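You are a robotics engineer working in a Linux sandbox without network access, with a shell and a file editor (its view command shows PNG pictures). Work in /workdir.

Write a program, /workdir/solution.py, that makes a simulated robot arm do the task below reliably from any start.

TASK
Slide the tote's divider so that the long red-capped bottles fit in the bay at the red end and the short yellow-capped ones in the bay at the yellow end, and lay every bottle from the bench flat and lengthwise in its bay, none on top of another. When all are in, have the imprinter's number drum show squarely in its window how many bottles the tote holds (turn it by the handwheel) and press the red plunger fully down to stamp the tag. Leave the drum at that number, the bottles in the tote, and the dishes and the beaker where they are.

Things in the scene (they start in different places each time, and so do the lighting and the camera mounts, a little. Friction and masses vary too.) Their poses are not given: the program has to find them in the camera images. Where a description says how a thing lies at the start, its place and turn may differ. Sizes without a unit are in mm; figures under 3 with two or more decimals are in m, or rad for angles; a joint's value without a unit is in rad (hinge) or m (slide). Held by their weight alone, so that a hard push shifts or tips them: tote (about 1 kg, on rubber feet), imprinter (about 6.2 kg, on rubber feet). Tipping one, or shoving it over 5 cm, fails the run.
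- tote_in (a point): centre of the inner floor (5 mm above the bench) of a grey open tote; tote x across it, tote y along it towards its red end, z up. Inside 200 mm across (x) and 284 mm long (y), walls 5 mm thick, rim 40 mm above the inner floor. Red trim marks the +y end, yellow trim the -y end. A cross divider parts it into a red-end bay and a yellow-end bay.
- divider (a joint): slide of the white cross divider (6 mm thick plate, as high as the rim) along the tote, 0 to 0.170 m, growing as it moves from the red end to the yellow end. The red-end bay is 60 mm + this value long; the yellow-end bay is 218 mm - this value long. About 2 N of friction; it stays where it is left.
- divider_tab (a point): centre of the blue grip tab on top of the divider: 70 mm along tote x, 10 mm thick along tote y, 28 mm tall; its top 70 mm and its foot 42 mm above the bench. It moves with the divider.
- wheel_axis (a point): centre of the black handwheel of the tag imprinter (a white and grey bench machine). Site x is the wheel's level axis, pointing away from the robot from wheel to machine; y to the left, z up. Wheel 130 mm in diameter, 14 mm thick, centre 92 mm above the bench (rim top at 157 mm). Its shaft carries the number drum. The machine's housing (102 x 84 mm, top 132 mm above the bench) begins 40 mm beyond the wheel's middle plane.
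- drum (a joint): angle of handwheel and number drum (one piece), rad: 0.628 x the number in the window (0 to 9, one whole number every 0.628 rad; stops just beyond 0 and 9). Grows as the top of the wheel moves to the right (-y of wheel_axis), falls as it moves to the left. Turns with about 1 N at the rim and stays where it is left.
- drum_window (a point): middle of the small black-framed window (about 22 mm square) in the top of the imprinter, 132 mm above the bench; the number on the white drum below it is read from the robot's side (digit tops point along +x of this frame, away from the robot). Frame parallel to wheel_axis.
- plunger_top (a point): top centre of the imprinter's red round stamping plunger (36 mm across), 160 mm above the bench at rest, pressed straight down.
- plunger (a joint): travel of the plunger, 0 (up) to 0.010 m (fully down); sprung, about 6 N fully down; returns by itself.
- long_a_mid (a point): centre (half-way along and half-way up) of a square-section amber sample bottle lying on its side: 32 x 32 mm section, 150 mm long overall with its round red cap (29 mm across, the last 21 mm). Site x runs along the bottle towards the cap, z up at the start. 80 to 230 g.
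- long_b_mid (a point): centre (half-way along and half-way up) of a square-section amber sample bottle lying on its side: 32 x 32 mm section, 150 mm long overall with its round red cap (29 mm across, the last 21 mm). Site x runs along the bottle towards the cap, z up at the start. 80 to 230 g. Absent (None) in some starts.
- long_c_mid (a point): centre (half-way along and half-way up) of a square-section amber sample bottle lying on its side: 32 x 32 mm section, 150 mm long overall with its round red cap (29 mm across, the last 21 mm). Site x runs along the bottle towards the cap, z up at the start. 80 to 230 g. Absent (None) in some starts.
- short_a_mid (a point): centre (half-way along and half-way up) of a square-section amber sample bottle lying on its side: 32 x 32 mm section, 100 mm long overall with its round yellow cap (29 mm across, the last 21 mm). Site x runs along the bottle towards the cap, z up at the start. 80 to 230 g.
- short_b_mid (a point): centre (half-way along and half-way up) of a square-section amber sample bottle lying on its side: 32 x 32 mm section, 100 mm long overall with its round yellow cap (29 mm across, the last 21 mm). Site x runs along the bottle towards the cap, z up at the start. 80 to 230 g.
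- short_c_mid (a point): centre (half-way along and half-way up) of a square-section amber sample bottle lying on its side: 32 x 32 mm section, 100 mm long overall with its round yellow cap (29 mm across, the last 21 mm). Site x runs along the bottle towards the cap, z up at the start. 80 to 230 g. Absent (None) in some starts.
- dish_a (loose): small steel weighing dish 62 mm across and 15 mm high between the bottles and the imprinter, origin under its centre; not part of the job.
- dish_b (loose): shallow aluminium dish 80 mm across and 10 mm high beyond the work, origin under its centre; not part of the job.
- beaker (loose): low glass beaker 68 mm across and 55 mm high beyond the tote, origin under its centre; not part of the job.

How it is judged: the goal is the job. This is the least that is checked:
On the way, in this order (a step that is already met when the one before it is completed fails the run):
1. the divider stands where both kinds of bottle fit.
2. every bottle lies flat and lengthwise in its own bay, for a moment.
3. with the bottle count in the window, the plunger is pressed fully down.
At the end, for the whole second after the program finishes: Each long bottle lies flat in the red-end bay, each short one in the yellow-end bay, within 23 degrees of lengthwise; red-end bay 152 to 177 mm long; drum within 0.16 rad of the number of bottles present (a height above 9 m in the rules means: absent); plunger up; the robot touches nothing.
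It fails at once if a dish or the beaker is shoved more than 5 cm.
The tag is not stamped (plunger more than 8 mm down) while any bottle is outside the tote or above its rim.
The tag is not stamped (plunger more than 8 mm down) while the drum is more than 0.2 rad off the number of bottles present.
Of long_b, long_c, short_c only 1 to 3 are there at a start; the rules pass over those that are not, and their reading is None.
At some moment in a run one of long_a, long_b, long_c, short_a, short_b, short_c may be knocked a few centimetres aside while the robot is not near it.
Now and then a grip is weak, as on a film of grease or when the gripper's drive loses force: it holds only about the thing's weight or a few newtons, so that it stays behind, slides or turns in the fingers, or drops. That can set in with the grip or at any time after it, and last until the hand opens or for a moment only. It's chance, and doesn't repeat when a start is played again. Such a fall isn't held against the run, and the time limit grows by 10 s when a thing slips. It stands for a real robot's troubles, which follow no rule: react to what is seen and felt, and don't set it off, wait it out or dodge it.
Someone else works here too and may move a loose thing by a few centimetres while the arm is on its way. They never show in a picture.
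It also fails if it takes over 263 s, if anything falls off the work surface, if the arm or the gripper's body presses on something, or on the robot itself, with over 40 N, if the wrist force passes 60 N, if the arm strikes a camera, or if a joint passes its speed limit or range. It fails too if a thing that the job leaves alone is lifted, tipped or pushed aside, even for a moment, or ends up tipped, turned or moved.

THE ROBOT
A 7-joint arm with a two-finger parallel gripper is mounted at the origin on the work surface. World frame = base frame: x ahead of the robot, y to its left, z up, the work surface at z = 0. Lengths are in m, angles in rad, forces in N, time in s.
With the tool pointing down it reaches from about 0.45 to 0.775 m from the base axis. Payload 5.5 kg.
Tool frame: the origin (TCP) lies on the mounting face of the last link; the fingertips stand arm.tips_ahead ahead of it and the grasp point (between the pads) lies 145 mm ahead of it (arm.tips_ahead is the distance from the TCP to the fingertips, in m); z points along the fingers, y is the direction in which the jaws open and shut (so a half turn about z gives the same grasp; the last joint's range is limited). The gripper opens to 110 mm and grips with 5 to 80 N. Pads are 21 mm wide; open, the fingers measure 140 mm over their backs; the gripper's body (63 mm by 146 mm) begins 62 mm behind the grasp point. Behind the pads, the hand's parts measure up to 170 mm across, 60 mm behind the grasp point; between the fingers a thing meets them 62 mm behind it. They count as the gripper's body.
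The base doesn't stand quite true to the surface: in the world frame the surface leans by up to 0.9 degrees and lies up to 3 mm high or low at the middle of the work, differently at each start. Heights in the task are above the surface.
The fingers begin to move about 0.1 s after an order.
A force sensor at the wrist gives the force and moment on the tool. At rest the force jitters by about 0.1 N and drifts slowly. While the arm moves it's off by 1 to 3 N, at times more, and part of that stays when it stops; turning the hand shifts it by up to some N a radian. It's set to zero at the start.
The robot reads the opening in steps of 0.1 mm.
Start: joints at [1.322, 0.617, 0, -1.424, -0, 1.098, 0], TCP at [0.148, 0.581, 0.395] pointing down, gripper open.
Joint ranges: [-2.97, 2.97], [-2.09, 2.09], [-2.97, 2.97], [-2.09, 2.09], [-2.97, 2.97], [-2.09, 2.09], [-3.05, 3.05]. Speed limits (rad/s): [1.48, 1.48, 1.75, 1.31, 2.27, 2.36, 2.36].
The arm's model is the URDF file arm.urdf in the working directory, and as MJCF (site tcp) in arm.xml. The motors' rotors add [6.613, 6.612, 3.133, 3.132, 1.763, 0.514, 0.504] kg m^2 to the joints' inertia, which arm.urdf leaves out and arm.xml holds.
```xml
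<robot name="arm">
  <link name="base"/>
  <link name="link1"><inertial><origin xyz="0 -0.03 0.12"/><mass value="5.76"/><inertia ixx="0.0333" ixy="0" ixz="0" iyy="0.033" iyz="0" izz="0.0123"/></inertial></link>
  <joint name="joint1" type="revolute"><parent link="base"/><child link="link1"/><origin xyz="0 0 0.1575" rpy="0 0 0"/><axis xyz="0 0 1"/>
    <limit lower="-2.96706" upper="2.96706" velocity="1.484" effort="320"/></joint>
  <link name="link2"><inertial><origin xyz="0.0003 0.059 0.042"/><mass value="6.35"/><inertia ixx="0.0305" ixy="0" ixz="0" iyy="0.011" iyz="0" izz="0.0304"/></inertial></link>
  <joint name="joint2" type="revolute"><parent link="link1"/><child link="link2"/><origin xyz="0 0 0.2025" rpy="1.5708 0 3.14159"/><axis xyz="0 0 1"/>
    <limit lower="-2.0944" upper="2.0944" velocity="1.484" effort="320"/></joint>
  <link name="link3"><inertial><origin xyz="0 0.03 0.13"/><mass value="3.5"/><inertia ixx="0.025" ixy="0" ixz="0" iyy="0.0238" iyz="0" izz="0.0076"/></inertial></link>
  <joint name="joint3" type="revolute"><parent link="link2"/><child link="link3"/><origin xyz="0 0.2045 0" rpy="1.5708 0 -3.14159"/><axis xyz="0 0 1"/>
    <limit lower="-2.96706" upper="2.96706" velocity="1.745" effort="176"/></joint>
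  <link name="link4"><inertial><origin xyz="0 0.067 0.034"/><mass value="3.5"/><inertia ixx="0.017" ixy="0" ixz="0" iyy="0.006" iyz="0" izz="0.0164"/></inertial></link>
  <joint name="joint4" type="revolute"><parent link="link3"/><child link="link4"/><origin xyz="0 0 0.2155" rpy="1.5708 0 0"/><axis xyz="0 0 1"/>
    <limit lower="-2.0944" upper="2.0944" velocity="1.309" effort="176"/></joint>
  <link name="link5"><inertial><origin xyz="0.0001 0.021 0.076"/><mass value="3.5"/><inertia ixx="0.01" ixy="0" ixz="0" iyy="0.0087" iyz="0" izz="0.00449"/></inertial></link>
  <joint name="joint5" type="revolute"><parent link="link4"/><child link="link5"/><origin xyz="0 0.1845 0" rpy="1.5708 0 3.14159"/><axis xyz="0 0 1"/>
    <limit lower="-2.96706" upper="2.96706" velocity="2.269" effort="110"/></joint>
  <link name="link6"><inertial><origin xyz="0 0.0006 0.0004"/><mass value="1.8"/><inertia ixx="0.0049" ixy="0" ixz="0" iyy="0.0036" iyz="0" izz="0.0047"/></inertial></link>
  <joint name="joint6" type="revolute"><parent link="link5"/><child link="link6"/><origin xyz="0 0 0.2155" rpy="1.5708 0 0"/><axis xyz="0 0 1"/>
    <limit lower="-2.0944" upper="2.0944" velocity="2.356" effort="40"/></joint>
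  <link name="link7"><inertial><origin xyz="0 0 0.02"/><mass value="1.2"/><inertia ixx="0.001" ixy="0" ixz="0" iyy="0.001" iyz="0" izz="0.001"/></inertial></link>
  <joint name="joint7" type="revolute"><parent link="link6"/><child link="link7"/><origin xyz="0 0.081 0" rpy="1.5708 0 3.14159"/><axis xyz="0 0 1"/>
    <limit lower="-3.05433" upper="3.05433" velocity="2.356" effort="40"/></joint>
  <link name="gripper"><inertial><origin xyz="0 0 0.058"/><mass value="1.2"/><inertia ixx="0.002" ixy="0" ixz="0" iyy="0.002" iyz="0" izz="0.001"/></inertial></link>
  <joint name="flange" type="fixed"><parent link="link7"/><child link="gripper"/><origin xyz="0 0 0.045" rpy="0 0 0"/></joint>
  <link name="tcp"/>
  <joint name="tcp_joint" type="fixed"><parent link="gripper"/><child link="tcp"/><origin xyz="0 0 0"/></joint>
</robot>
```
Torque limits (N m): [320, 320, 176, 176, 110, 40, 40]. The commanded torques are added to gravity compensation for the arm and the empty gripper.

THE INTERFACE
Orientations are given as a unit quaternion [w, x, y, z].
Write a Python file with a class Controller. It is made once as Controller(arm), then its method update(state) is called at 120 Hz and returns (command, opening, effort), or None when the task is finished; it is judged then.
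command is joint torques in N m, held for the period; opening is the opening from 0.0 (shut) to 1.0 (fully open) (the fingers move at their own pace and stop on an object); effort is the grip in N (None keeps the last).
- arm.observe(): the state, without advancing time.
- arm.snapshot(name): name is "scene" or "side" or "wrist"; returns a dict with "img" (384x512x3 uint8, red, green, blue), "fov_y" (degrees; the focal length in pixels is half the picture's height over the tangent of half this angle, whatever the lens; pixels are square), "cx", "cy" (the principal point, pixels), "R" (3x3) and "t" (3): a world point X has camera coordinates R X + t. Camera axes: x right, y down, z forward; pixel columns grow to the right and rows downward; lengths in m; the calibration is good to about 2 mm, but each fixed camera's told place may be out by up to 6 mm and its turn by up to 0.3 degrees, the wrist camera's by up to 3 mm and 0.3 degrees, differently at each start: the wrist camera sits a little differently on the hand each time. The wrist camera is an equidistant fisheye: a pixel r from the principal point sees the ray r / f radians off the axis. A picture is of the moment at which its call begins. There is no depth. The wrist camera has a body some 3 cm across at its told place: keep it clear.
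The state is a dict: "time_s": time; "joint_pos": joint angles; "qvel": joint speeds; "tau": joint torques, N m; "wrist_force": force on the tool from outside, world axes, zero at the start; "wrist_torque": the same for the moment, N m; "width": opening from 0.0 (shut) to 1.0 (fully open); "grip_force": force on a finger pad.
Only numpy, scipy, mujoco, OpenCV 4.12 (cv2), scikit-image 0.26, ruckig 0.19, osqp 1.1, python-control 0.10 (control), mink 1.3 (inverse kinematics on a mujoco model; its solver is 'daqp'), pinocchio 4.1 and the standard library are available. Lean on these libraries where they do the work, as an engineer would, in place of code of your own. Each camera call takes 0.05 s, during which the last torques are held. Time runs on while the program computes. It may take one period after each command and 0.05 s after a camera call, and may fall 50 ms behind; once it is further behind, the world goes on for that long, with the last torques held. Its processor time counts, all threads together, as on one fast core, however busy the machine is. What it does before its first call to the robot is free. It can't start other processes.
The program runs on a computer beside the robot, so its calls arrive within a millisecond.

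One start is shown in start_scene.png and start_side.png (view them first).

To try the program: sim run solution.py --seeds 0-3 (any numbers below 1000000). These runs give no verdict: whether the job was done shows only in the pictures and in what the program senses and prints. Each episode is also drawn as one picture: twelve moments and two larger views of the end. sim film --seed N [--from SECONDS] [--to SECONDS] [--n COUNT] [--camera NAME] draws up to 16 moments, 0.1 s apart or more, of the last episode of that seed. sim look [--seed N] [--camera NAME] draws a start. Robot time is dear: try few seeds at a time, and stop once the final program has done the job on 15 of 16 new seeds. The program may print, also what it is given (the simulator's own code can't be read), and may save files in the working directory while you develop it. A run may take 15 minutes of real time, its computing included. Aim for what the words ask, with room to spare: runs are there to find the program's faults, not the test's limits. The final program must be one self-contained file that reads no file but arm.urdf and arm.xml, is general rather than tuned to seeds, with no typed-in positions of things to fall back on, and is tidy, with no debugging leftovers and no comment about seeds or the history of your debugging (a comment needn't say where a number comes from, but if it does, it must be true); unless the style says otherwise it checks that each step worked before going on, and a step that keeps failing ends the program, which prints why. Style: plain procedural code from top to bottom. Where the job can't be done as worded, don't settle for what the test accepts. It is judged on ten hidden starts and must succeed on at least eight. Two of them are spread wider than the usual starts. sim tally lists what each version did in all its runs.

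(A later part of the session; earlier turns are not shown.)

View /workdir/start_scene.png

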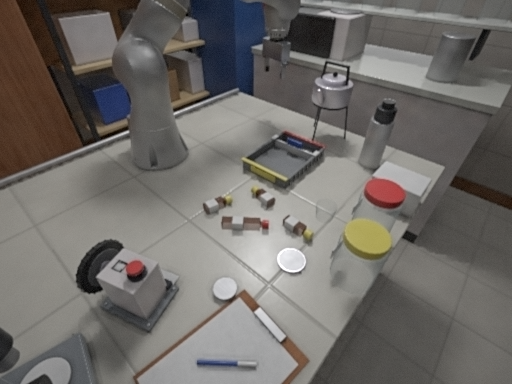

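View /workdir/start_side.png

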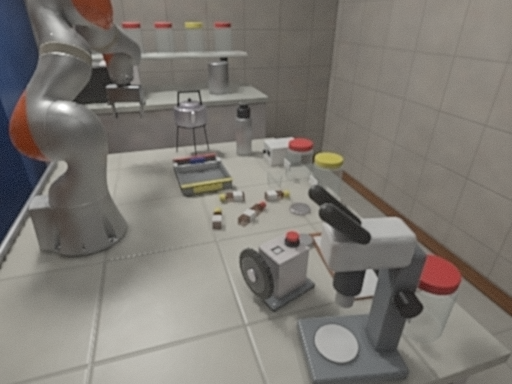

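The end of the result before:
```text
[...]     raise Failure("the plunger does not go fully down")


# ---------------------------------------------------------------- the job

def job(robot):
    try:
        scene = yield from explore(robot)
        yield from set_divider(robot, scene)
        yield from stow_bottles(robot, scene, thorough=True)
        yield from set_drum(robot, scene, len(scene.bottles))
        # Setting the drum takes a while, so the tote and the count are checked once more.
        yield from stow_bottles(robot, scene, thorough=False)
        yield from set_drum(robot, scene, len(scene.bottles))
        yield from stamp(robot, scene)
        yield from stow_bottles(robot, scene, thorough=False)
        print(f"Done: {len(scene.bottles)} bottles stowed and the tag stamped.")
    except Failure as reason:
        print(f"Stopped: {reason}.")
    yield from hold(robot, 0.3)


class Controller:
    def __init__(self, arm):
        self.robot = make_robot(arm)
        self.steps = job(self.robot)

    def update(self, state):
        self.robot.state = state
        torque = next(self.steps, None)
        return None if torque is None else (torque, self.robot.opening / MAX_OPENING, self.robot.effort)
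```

```bash
cd /workdir && grep -n DEBUG solution.py; awk 'length>120' solution.py | wc -l; python -m pyflakes solution.py 2>&1 | head; sim run solution.py --seeds 100-103 2>&1 | tee dev/final_a.txt
```

```text
0
seed 100: ran (153.82 s, 9.5 s of it while the program computed)
  peaks (forces smoothed over 0.04 s; joint_speed as a share of its limit): {'wrist_N': 14.83, 'joint_speed': 0.7}; upsets: ['short_c knocked at 7.6 s']
  printed:
    The fingers did not get or keep hold of a bottle.
    Done: 6 bottles stowed and the tag stamped.
seed 101: ran (124.98 s, 5.86 s of it while the program computed)
  peaks (forces smoothed over 0.04 s; joint_speed as a share of its limit): {'wrist_N': 14.65, 'joint_speed': 0.7}; upsets: ['long_a knocked at 28.5 s']
  printed:
    Done: 4 bottles stowed and the tag stamped.
seed 102: ran (140.33 s, 6.1 s of it while the program computed)
  peaks (forces smoothed over 0.04 s; joint_speed as a share of its limit): {'wrist_N': 14.69, 'joint_speed': 0.71}; upsets: ['long_c knocked at 10.1 s', 'long_a was moved 26 mm at 29.6 s']
  printed:
    Done: 5 bottles stowed and the tag stamped.
seed 103: ran (122.1 s, 5.33 s of it while the program computed)
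  peaks (forces smoothed over 0.04 s; joint_speed as a share of its limit): {'wrist_N': 16.82, 'joint_speed': 0.72}; upsets: ['long_a was moved 18 mm at 9.4 s', 'short_b knocked at 21.9 s']
  printed:
    Done: 4 bottles stowed and the tag stamped.
seed 100 drawn, picture: /workdir/pics/film_53_100.png
seed 101 drawn, picture: /workdir/pics/film_53_101.png
seed 102 drawn, picture: /workdir/pics/film_53_102.png
seed 103 drawn, picture: /workdir/pics/film_53_103.png
4 run
```

View /workdir/pics/film_53_100.png

View /workdir/pics/film_53_101.png

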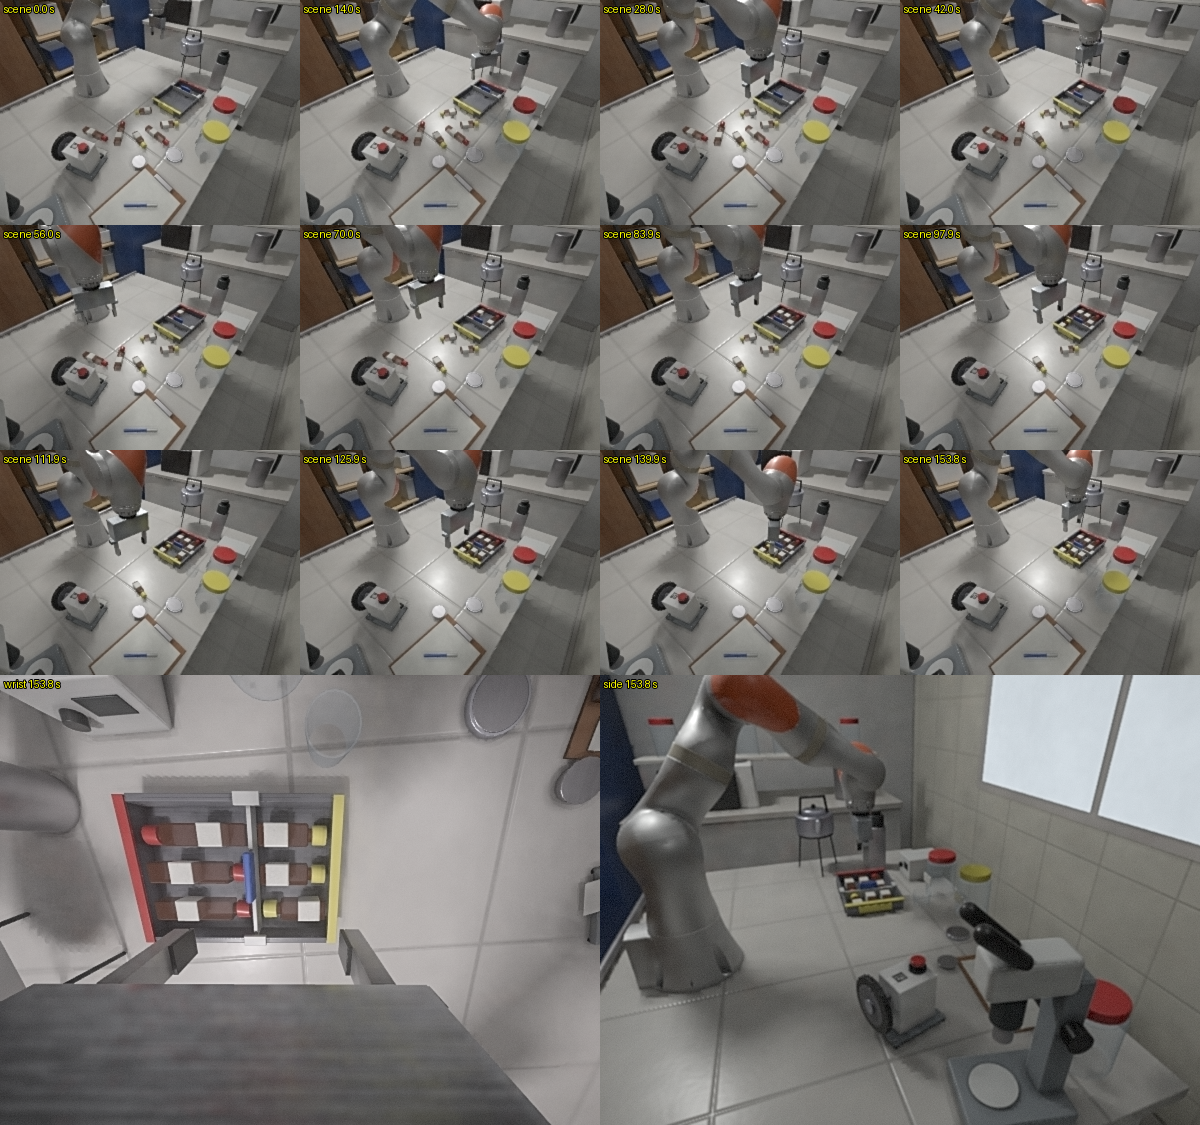

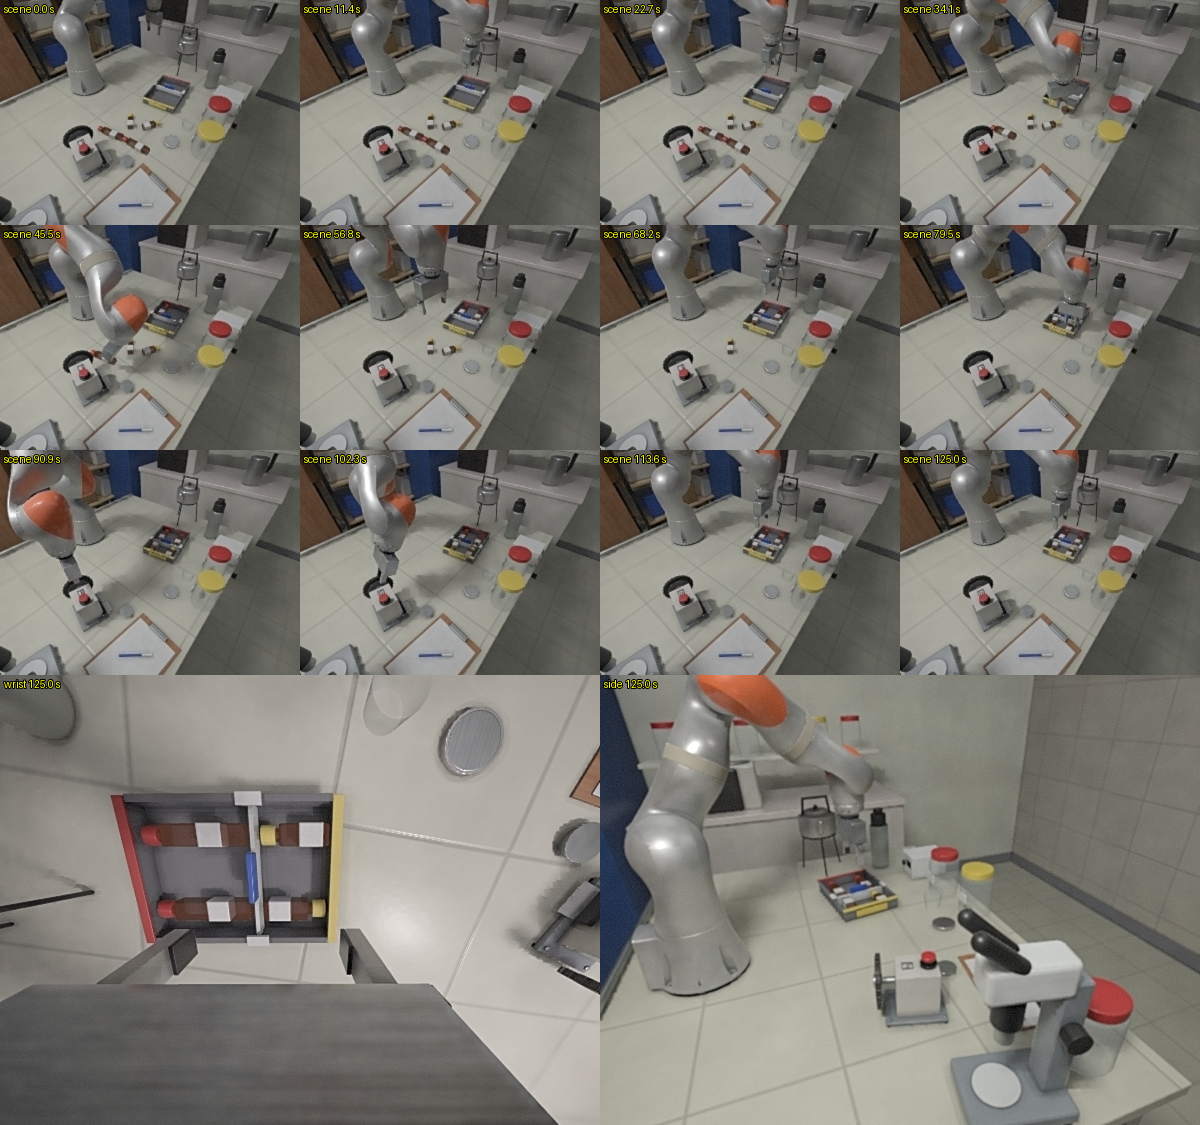

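```bash
cd /workdir && sim film --seed 100 --from 42 --to 57 --n 16 --camera wrist; sim tally | tail -30
```

View /workdir/pics/film_53_102.png

View /workdir/pics/film_53_103.png

```text
picture: /workdir/pics/part_0_100.png
versions 1-1: 1 runs
version 2, dev/p1.py: 4 runs, on seeds 0-3; peak wrist force 0 N, highest fall 0 mm, largest shift of a thing to be left alone 0 mm
version 3, dev/p1.py: 4 runs, on seeds 0-3; peak wrist force 4 N, highest fall 0 mm, largest shift of a thing to be left alone 0 mm
version 4, dev/p1.py: 6 runs, on seeds 0-5; peak wrist force 4 N, highest fall 0 mm, largest shift of a thing to be left alone 0 mm
version 5, dev/run.py: 1 runs, on seeds 2; peak wrist force 24 N, highest fall 0 mm, largest shift of a thing to be left alone 0 mm
version 6, dev/run.py: 2 runs, on seeds 0-1; peak wrist force 14 N, highest fall 0 mm, largest shift of a thing to be left alone 0 mm
version 7, dev/run.py: 4 runs, on seeds 3-6; peak wrist force 116 N, highest fall 0 mm, largest shift of a thing to be left alone 0 mm
version 8, dev/run.py: 8 runs, on seeds 7-14; peak wrist force 16 N, highest fall 0 mm, largest shift of a thing to be left alone 0 mm
version 9, dev/fault.py: 4 runs, on seeds 9,15-17; peak wrist force 21 N, highest fall 69 mm, largest shift of a thing to be left alone 0 mm
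version 10, dev/fault2.py: 4 runs, on seeds 18-21; peak wrist force 14 N, highest fall 69 mm, largest shift of a thing to be left alone 0 mm
version 11, dev/fault3.py: 3 runs, on seeds 18-19,22; peak wrist force 16 N, highest fall 32 mm, largest shift of a thing to be left alone 0 mm
version 12, dev/run.py: 8 runs, on seeds 23-30; peak wrist force 17 N, highest fall 0 mm, largest shift of a thing to be left alone 0 mm
version 13, solution.py as it stands: 4 runs, on seeds 100-103; peak wrist force 17 N, highest fall 1 mm, largest shift of a thing to be left alone 1 mm
```

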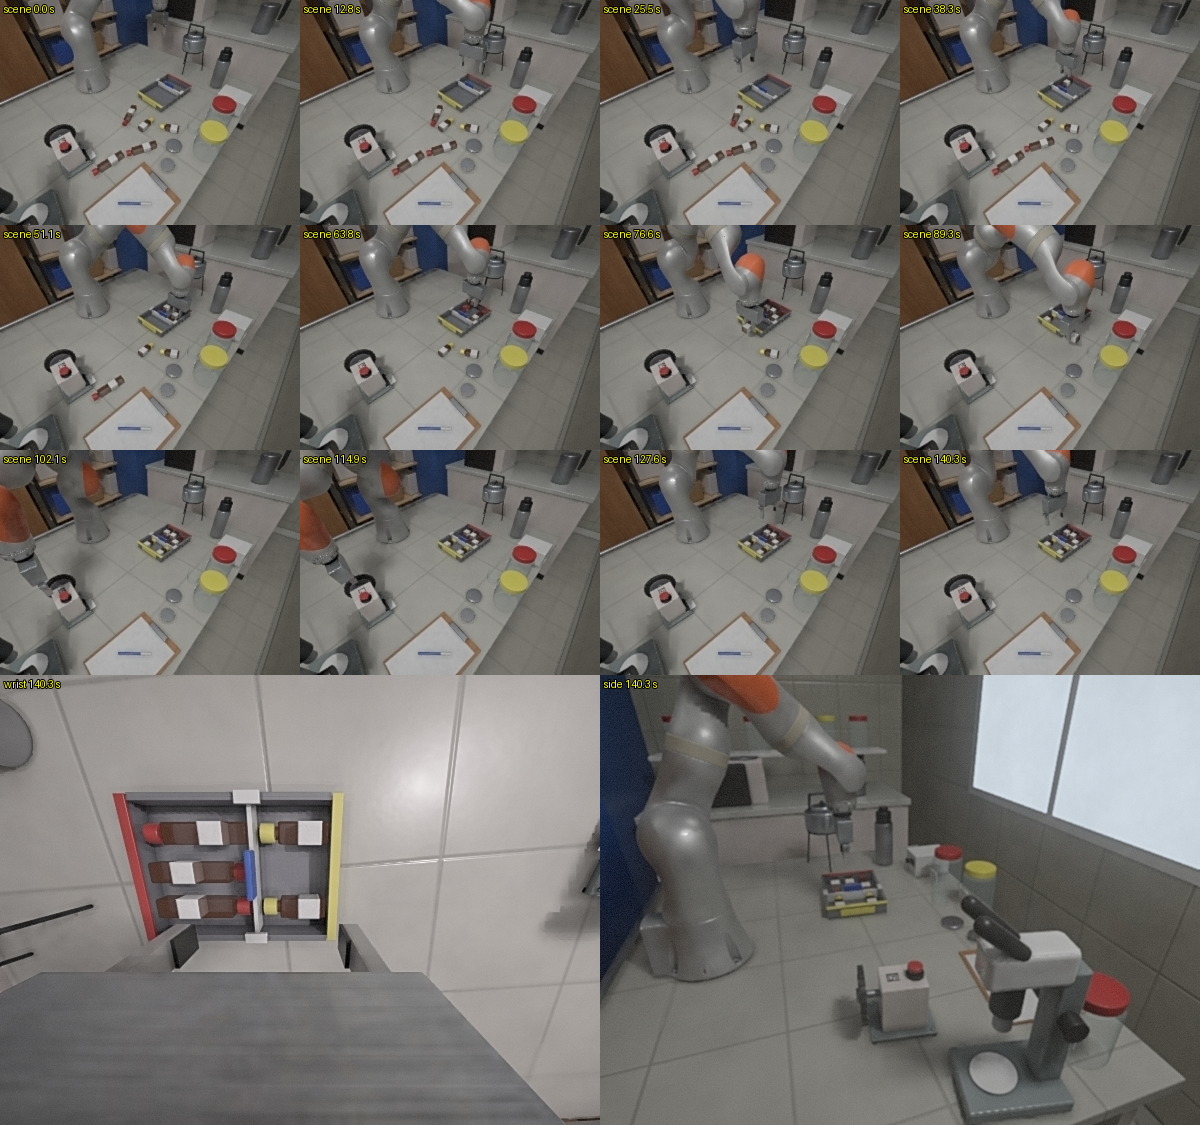

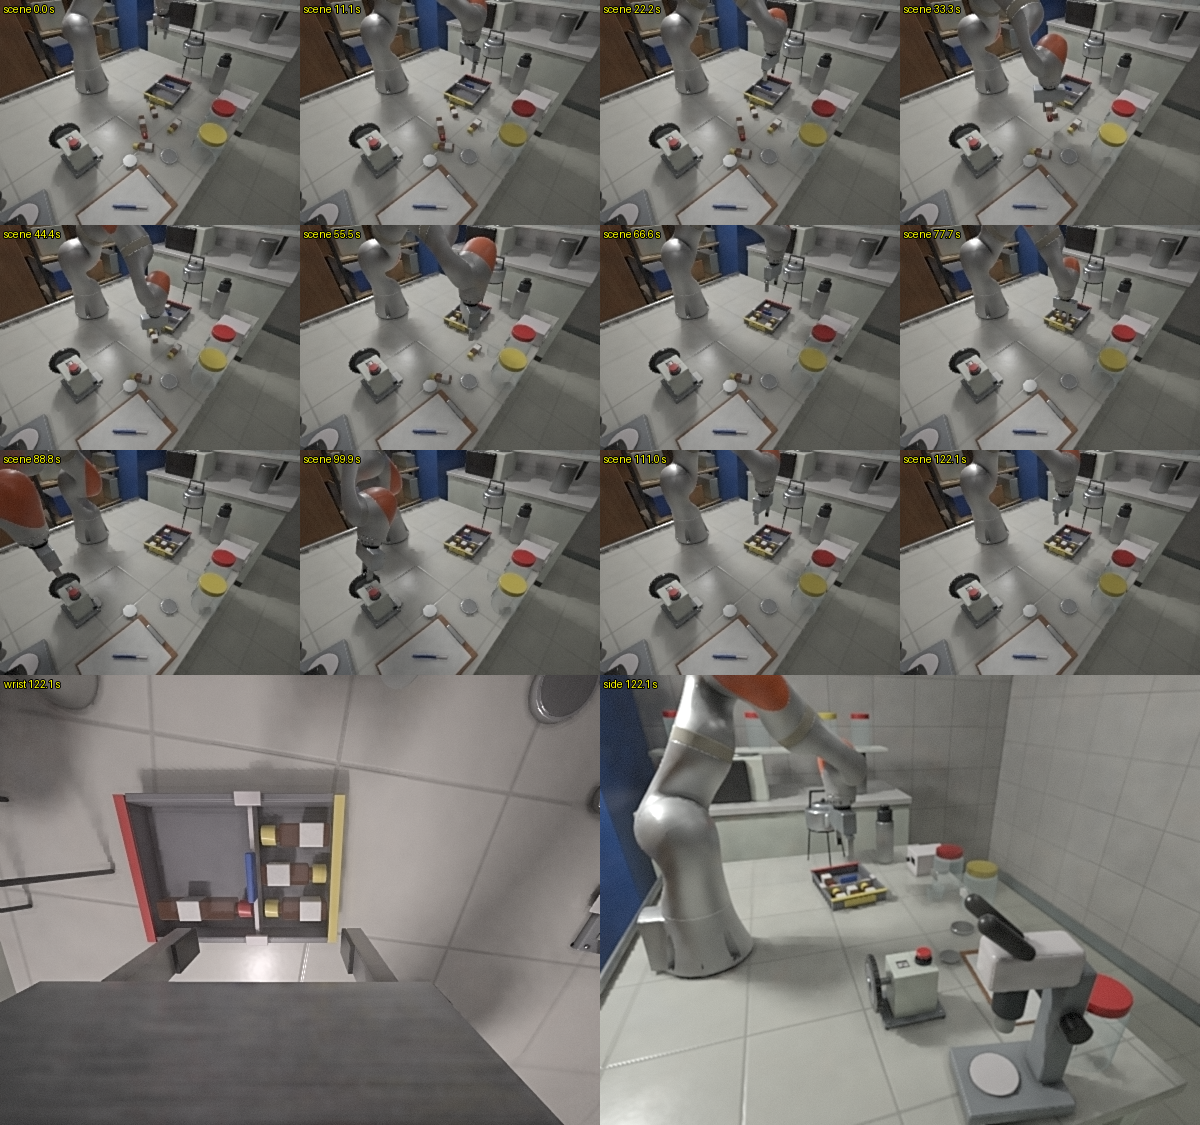

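View /workdir/pics/part_0_100.png

```bash
cd /workdir && sim film --seed 103 --from 68.5 --to 75 --n 16 --camera wrist; sim tally --help 2>&1 | head
```

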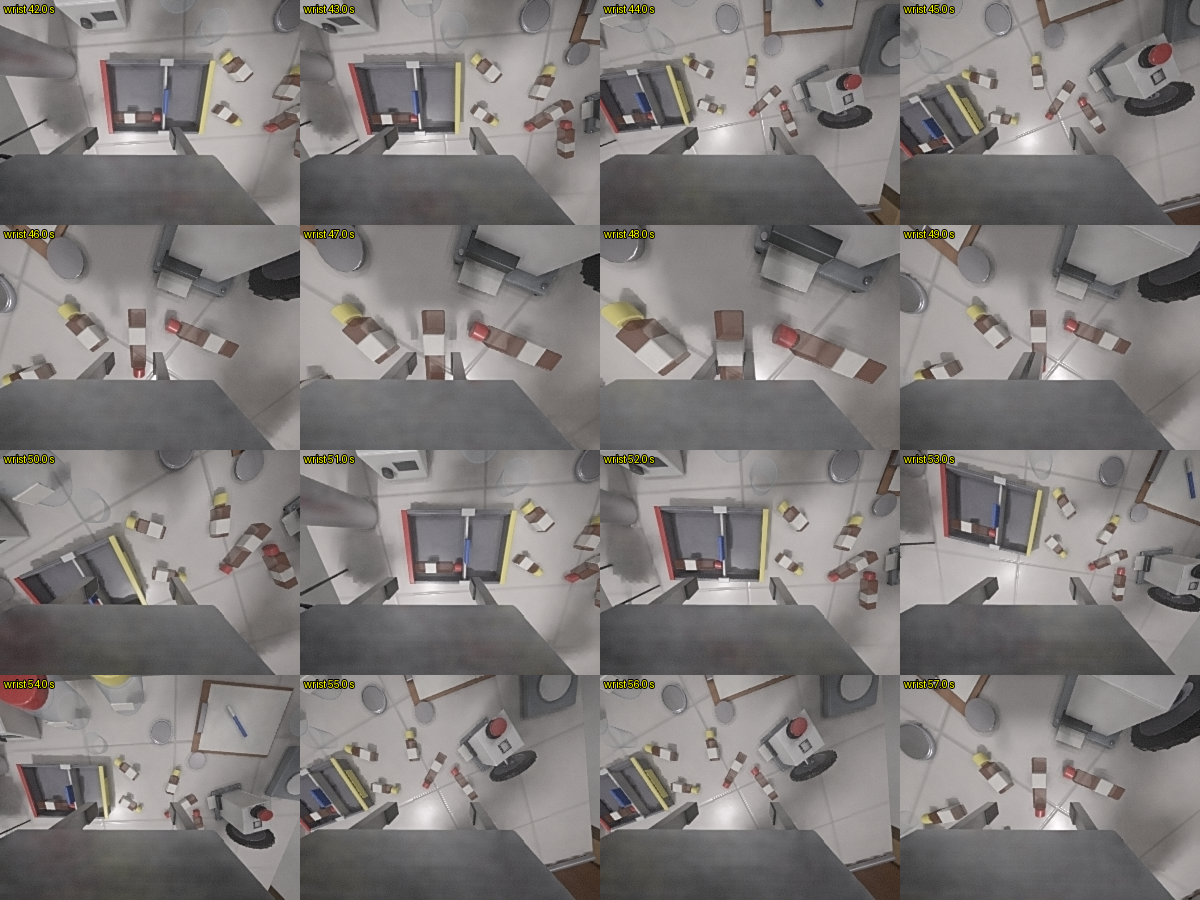

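```text
picture: /workdir/pics/part_1_103.png
usage: sim tally [-h] [program]

positional arguments:
  program

options:
  -h, --help  show this help message and exit
```

View /workdir/pics/part_1_103.png

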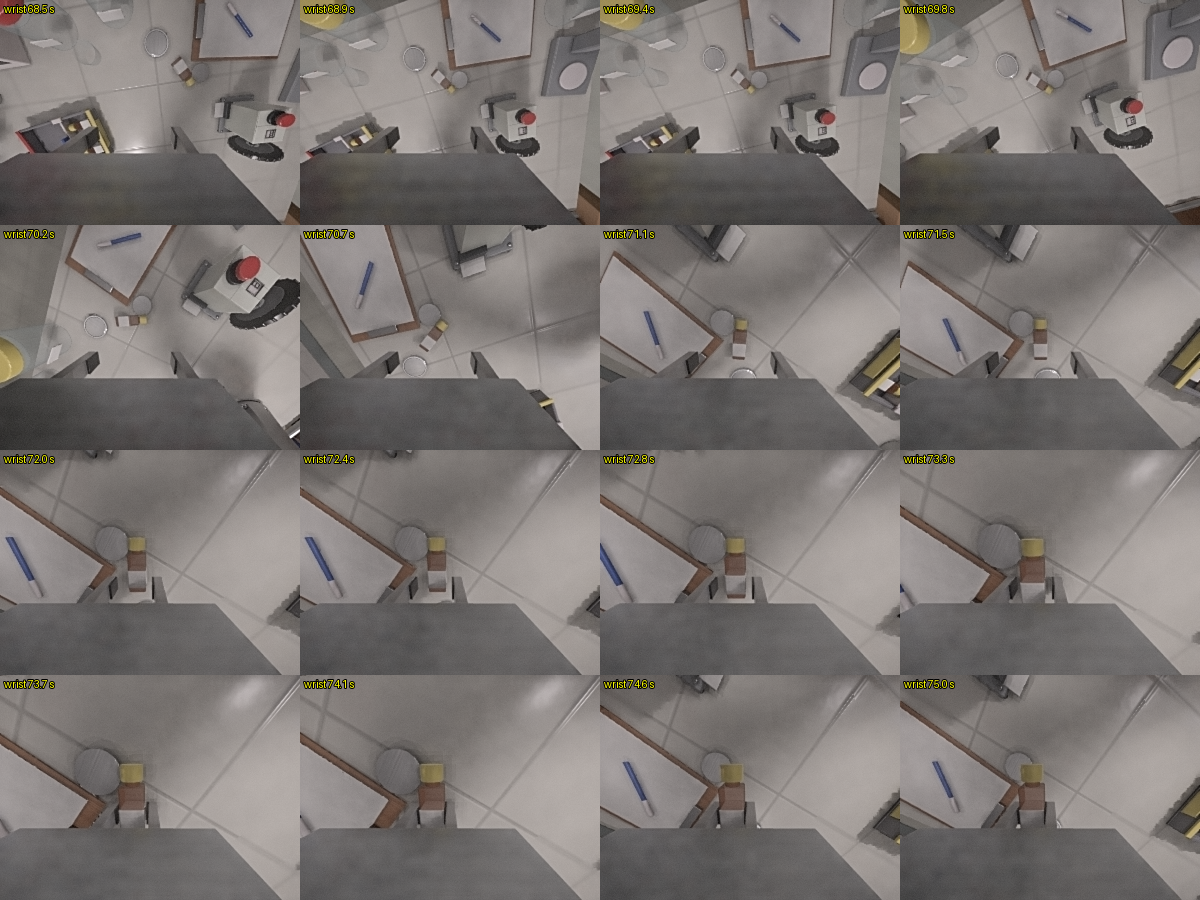

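```bash
cd /workdir && sim run solution.py --seeds 104-109 2>&1 | tee dev/final_b.txt; sim tally | tail -1
```

```text
seed 104: ran (147.82 s, 7.54 s of it while the program computed)
  peaks (forces smoothed over 0.04 s; joint_speed as a share of its limit): {'wrist_N': 14.93, 'joint_speed': 0.71}; upsets: ['long_a knocked at 27.2 s']
  printed:
    Done: 5 bottles stowed and the tag stamped.
seed 105: ran (150.07 s, 8.45 s of it while the program computed)
  peaks (forces smoothed over 0.04 s; joint_speed as a share of its limit): {'wrist_N': 15.08, 'joint_speed': 0.71}; upsets: ['short_a knocked at 27.3 s', 'long_a was moved 29 mm at 37.3 s']
  printed:
    A bottle is no longer where it was seen.
    Done: 5 bottles stowed and the tag stamped.
seed 106: ran (131.57 s, 5.83 s of it while the program computed)
  peaks (forces smoothed over 0.04 s; joint_speed as a share of its limit): {'wrist_N': 16.72, 'joint_speed': 0.74}; upsets: ['long_c knocked at 42.2 s']
  printed:
    Done: 4 bottles stowed and the tag stamped.
seed 107: ran (157.51 s, 7.95 s of it while the program computed)
  peaks (forces smoothed over 0.04 s; joint_speed as a share of its limit): {'wrist_N': 15.55, 'joint_speed': 0.72}; upsets: ['long_c knocked at 48.0 s']
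  printed:
    Done: 6 bottles stowed and the tag stamped.
seed 108: ran (146.33 s, 8.16 s of it while the program computed)
  peaks (forces smoothed over 0.04 s; joint_speed as a share of its limit): {'wrist_N': 15.26, 'joint_speed': 0.71}; upsets: ['long_a was moved 27 mm at 9.7 s', 'long_c knocked at 50.5 s']
  printed:
    Done: 6 bottles stowed and the tag stamped.
seed 109: ran (128.24 s, 6.76 s of it while the program computed)
  peaks (forces smoothed over 0.04 s; joint_speed as a share of its limit): {'wrist_N': 16.36, 'joint_speed': 0.71}
  printed:
    Done: 5 bottles stowed and the tag stamped.
seed 104 drawn, picture: /workdir/pics/film_59_104.png
seed 105 drawn, picture: /workdir/pics/film_59_105.png
seed 106 drawn, picture: /workdir/pics/film_59_106.png
seed 107 drawn, picture: /workdir/pics/film_59_107.png
seed 108 drawn, picture: /workdir/pics/film_59_108.png
seed 109 drawn, picture: /workdir/pics/film_59_109.png
6 run
version 13, solution.py as it stands: 10 runs, on seeds 100-109; peak wrist force 17 N, highest fall 1 mm, largest shift of a thing to be left alone 1 mm
```

```bash
cd /workdir && sim run solution.py --seeds 110-115 2>&1 | tee dev/final_c.txt; sim tally | tail -1
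```

```text
seed 110: ran (135.39 s, 6.53 s of it while the program computed)
  peaks (forces smoothed over 0.04 s; joint_speed as a share of its limit): {'wrist_N': 14.23, 'joint_speed': 0.71}; upsets: ['short_a knocked at 45.7 s']
  printed:
    Done: 5 bottles stowed and the tag stamped.
seed 111: ran (123.15 s, 4.88 s of it while the program computed)
  peaks (forces smoothed over 0.04 s; joint_speed as a share of its limit): {'wrist_N': 15.51, 'joint_speed': 0.73}; upsets: ['long_a knocked at 12.0 s']
  printed:
    Done: 4 bottles stowed and the tag stamped.
seed 112: ran (120.08 s, 5.3 s of it while the program computed)
  peaks (forces smoothed over 0.04 s; joint_speed as a share of its limit): {'wrist_N': 15.98, 'joint_speed': 0.71}; upsets: ['long_a knocked at 53.1 s']
  printed:
    Done: 4 bottles stowed and the tag stamped.
seed 113: ran (123.57 s, 5.12 s of it while the program computed)
  peaks (forces smoothed over 0.04 s; joint_speed as a share of its limit): {'wrist_N': 14.25, 'joint_speed': 0.71}
  printed:
    Done: 4 bottles stowed and the tag stamped.
seed 114: ran (123.37 s, 5.54 s of it while the program computed)
  peaks (forces smoothed over 0.04 s; joint_speed as a share of its limit): {'wrist_N': 13.88, 'joint_speed': 0.72}; upsets: ['long_a knocked at 8.4 s']
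  printed:
    Done: 4 bottles stowed and the tag stamped.
seed 115: ran (160.29 s, 9.2 s of it while the program computed)
  peaks (forces smoothed over 0.04 s; joint_speed as a share of its limit): {'wrist_N': 15.45, 'joint_speed': 0.75}; upsets: ['long_a knocked at 40.8 s']
  printed:
    Done: 6 bottles stowed and the tag stamped.
seed 110 drawn, picture: /workdir/pics/film_65_110.png
seed 111 drawn, picture: /workdir/pics/film_65_111.png
seed 112 drawn, picture: /workdir/pics/film_65_112.png
seed 113 drawn, picture: /workdir/pics/film_65_113.png
seed 114 drawn, picture: /workdir/pics/film_65_114.png
seed 115 drawn, picture: /workdir/pics/film_65_115.png
6 run
version 13, solution.py as it stands: 16 runs, on seeds 100-115; peak wrist force 17 N, highest fall 1 mm, largest shift of a thing to be left alone 1 mm
```

```bash
cd /workdir && python - <<'E'
import cv2,numpy as np,glob
t=[]
for s in range(104,116):
    im=cv2.imread(glob.glob(f'pics/film_*_{s}.png')[0])
    a=cv2.resize(im[675+90:675+300,80:380],(400,280)); b=cv2.resize(im[450:675,900:1200],(373,280))
    x=np.hstack([a,b]); cv2.putText(x,str(s),(5,22),0,0.8,(0,255,255),2); t.append(x)
cv2.imwrite('dev/ends.png',np.vstack([np.hstack(t[i:i+2]) for i in range(0,12,2)]))
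E
for s in 100:153.82 101:124.98 102:140.33 103:122.1 104:147.82 105:150.07 106:131.57 107:157.51 108:146.33 109:128.24 110:135.39 111:123.15 112:120.08 113:123.57 114:123.37 115:160.29; do n=${s%:*}; T=${s#*:}; sim film --seed $n --from $(python -c "print($T-9.5)") --to $(python -c "print($T-4.0)") --n 12 --camera wrist; done
```

View /workdir/dev/ends.png

```text
picture: /workdir/pics/part_2_100.png
picture: /workdir/pics/part_3_101.png
picture: /workdir/pics/part_4_102.png
picture: /workdir/pics/part_5_103.png
picture: /workdir/pics/part_6_104.png
picture: /workdir/pics/part_7_105.png
picture: /workdir/pics/part_8_106.png
picture: /workdir/pics/part_9_107.png
picture: /workdir/pics/part_10_108.png
picture: /workdir/pics/part_11_109.png
picture: /workdir/pics/part_12_110.png
picture: /workdir/pics/part_13_111.png
picture: /workdir/pics/part_14_112.png
picture: /workdir/pics/part_15_113.png
picture: /workdir/pics/part_16_114.png
picture: /workdir/pics/part_17_115.png
```

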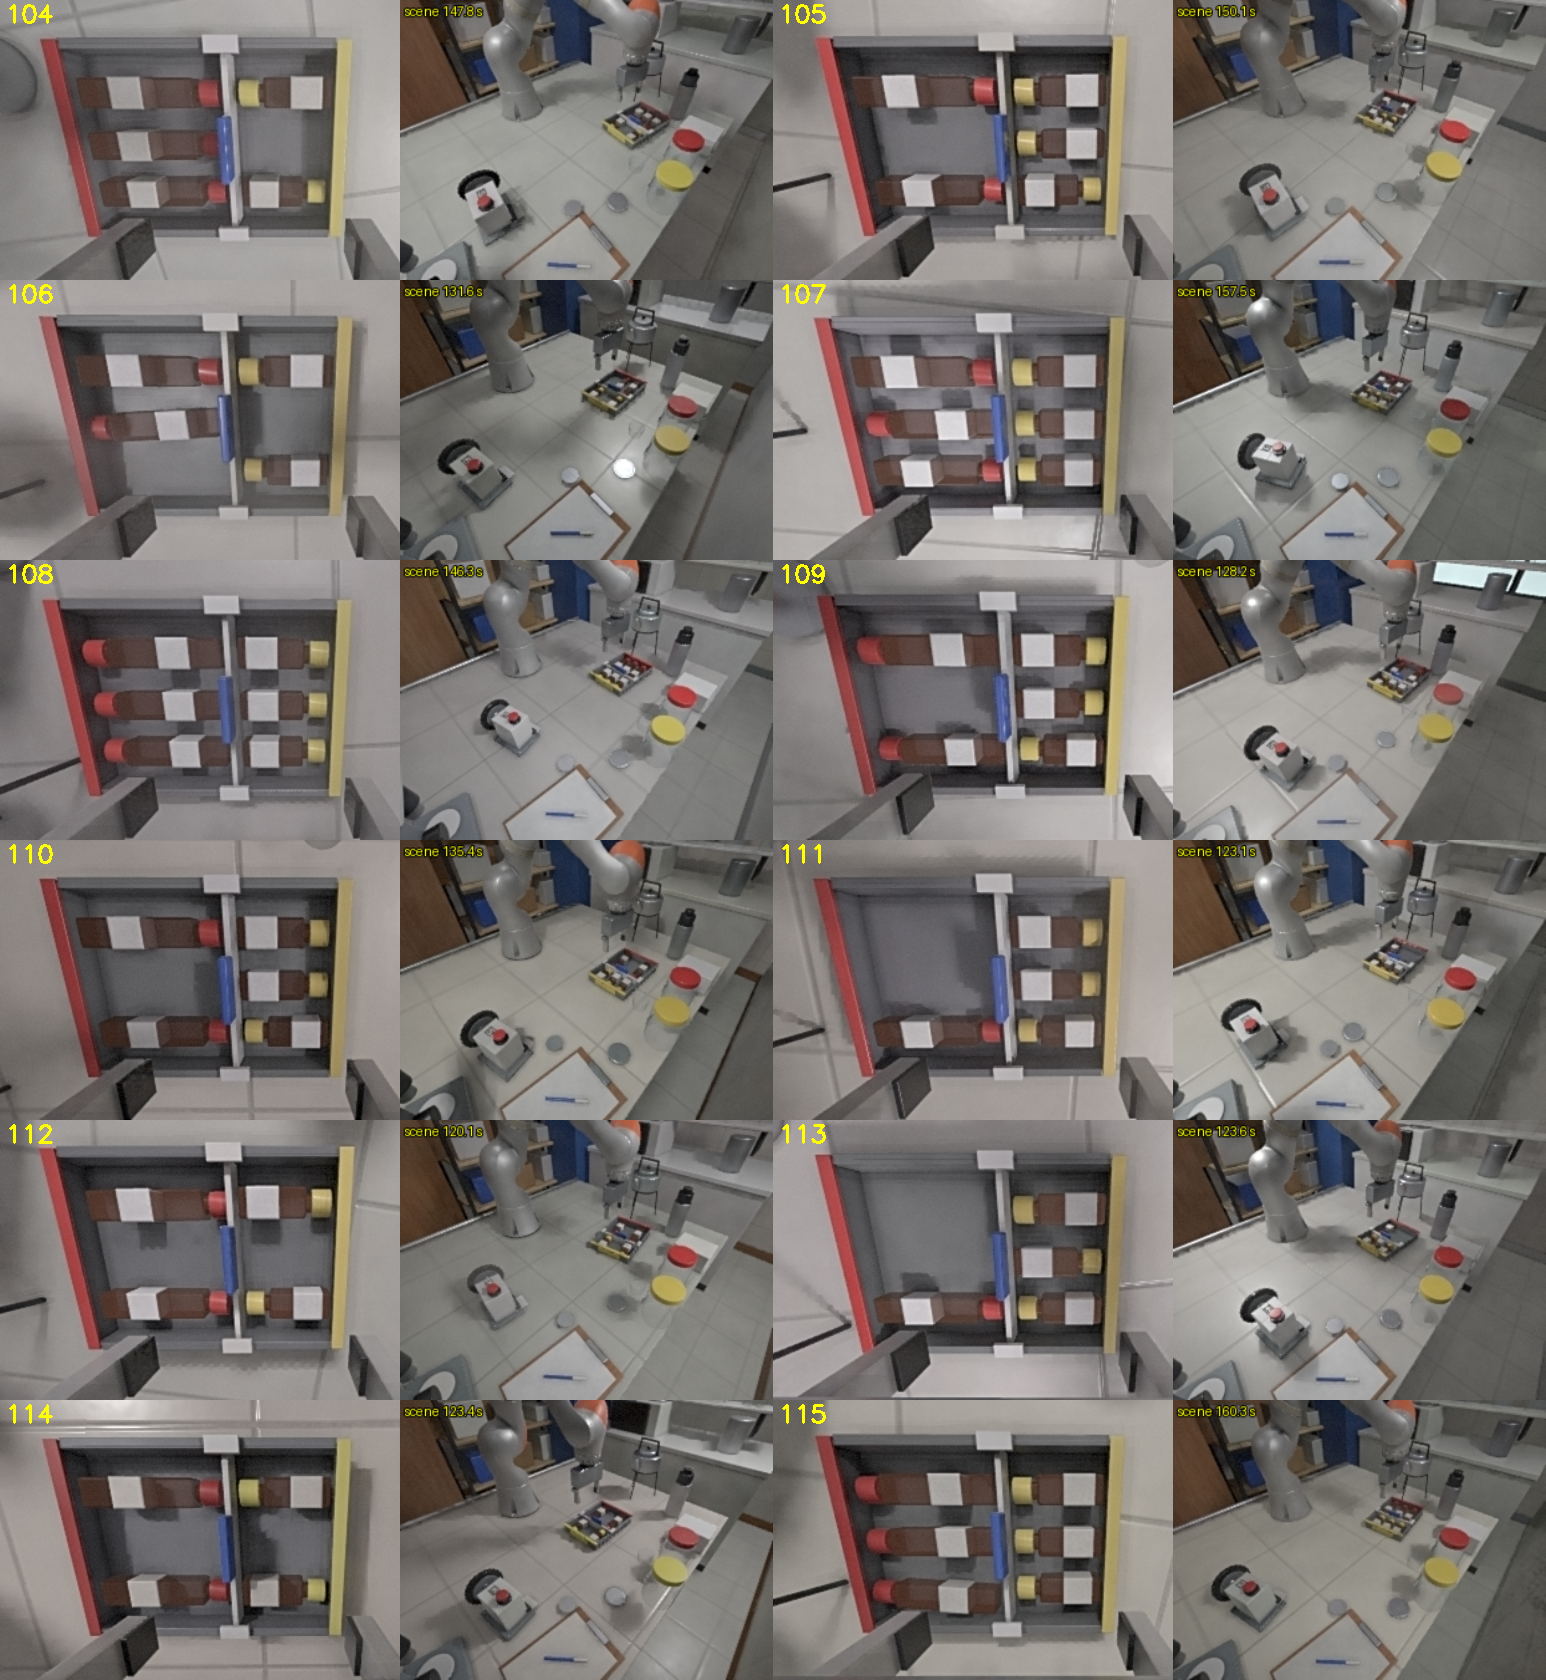

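View /workdir/pics/part_2_100.png

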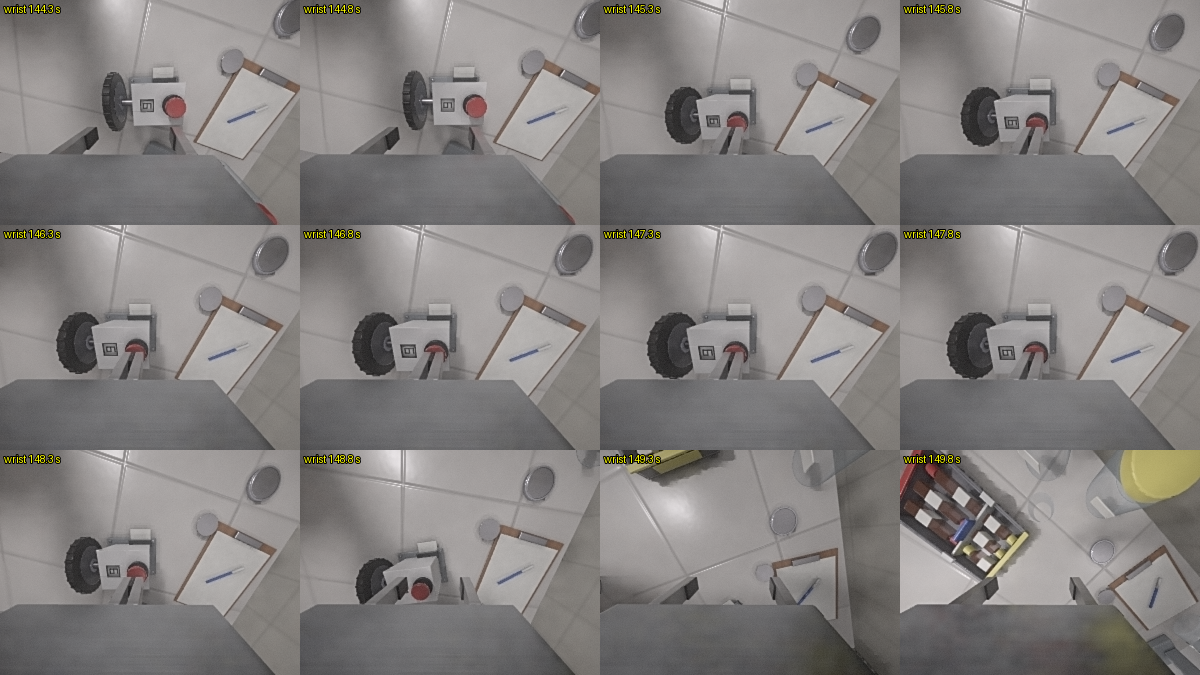

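```bash
cd /workdir && python - <<'E'
import cv2,numpy as np,glob
n=[6,4,5,4,5,5,4,6,6,5,5,4,4,4,4,6]
t=[]
for k,s in enumerate(range(100,116)):
    im=cv2.imread(f'pics/part_{k+2}_{s}.png')
    a=cv2.rotate(im[225+95:225+155,300+75:300+155],cv2.ROTATE_90_COUNTERCLOCKWISE)
    x=cv2.resize(a,None,fx=4,fy=4,interpolation=cv2.INTER_CUBIC); cv2.putText(x,f'{s}: {n[k]}',(5,22),0,0.7,(0,255,255),2); t.append(x)
t+= [0*t[0]]*2
cv2.imwrite('dev/digits.png',np.vstack([np.hstack(t[i:i+6]) for i in range(0,18,6)]))
E
```

View /workdir/dev/digits.png

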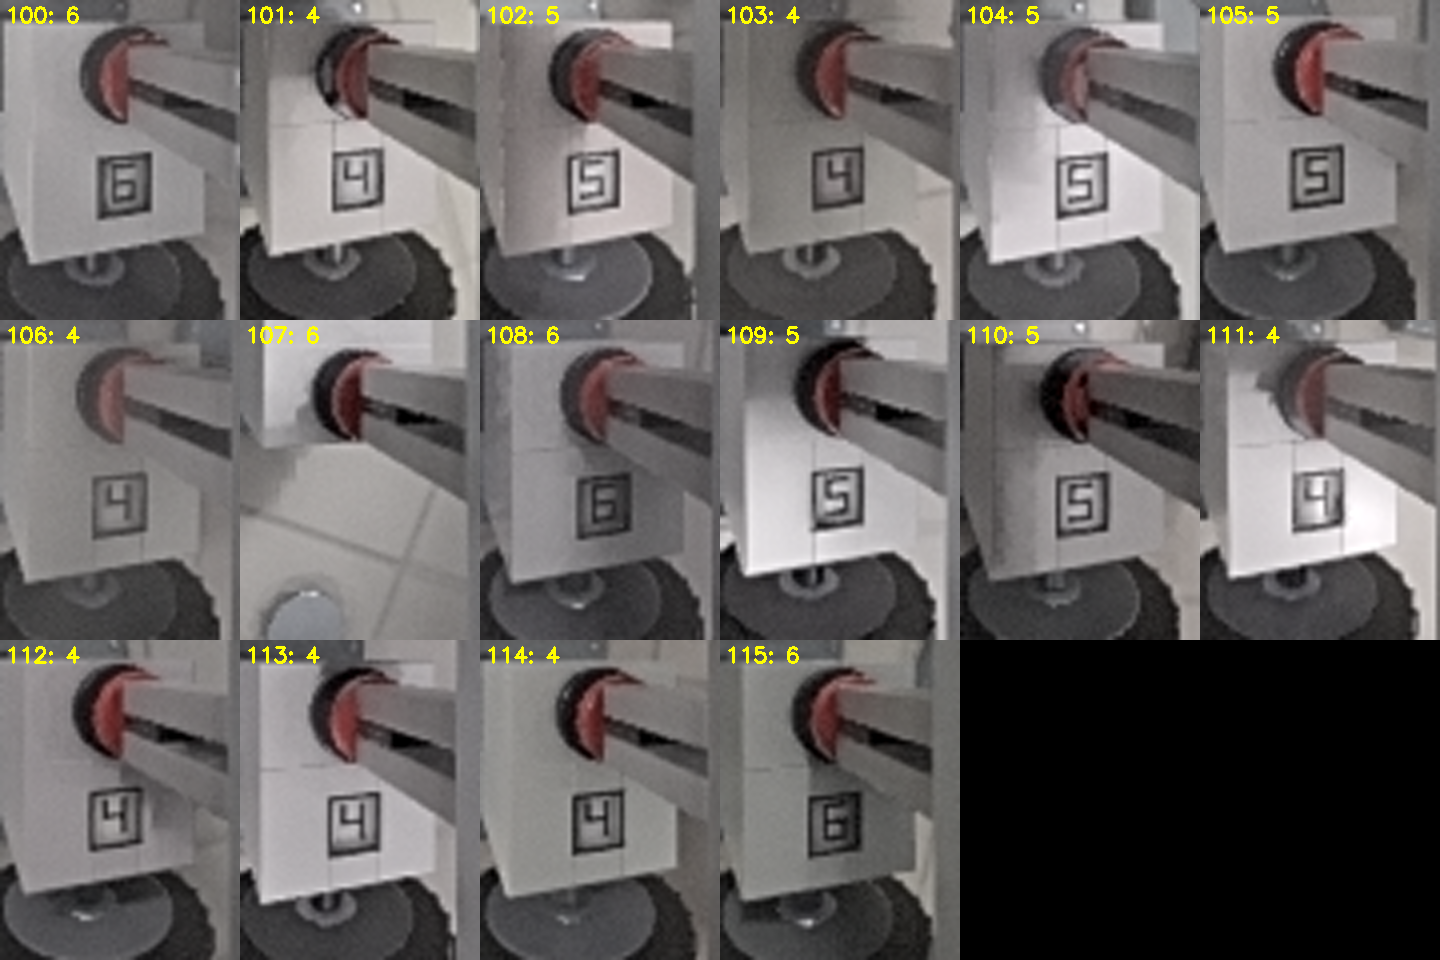

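```bash
cd /workdir && python - <<'E'
import cv2,numpy as np
im=cv2.imread('pics/part_9_107.png')
t=[cv2.resize(cv2.rotate(im[y+60:y+155,x+100:x+220],cv2.ROTATE_90_CLOCKWISE),None,fx=4,fy=4,interpolation=cv2.INTER_CUBIC) for x,y in ((0,0),(300,0),(300,225))]
cv2.imwrite('dev/d107.png',np.hstack(t))
E
grep -c upsets dev/final_*.txt; grep -c "was moved" dev/final_*.txt; sim tally | tail -1
```

View /workdir/dev/d107.png

```text
dev/final_a.txt:4
dev/final_b.txt:5
dev/final_c.txt:5
dev/final_a.txt:2
dev/final_b.txt:2
dev/final_c.txt:0
version 13, solution.py as it stands: 16 runs, on seeds 100-115; peak wrist force 17 N, highest fall 1 mm, largest shift of a thing to be left alone 1 mm
```

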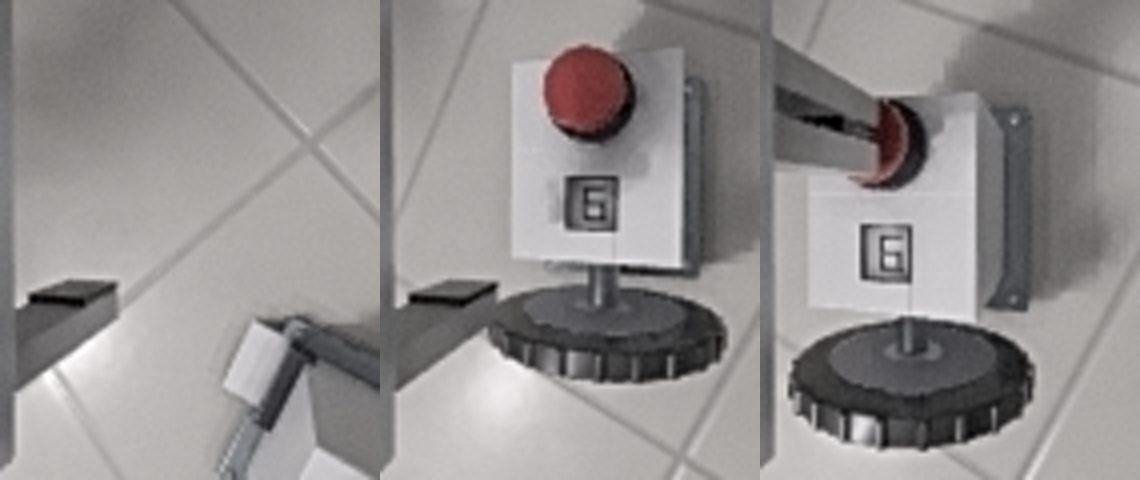

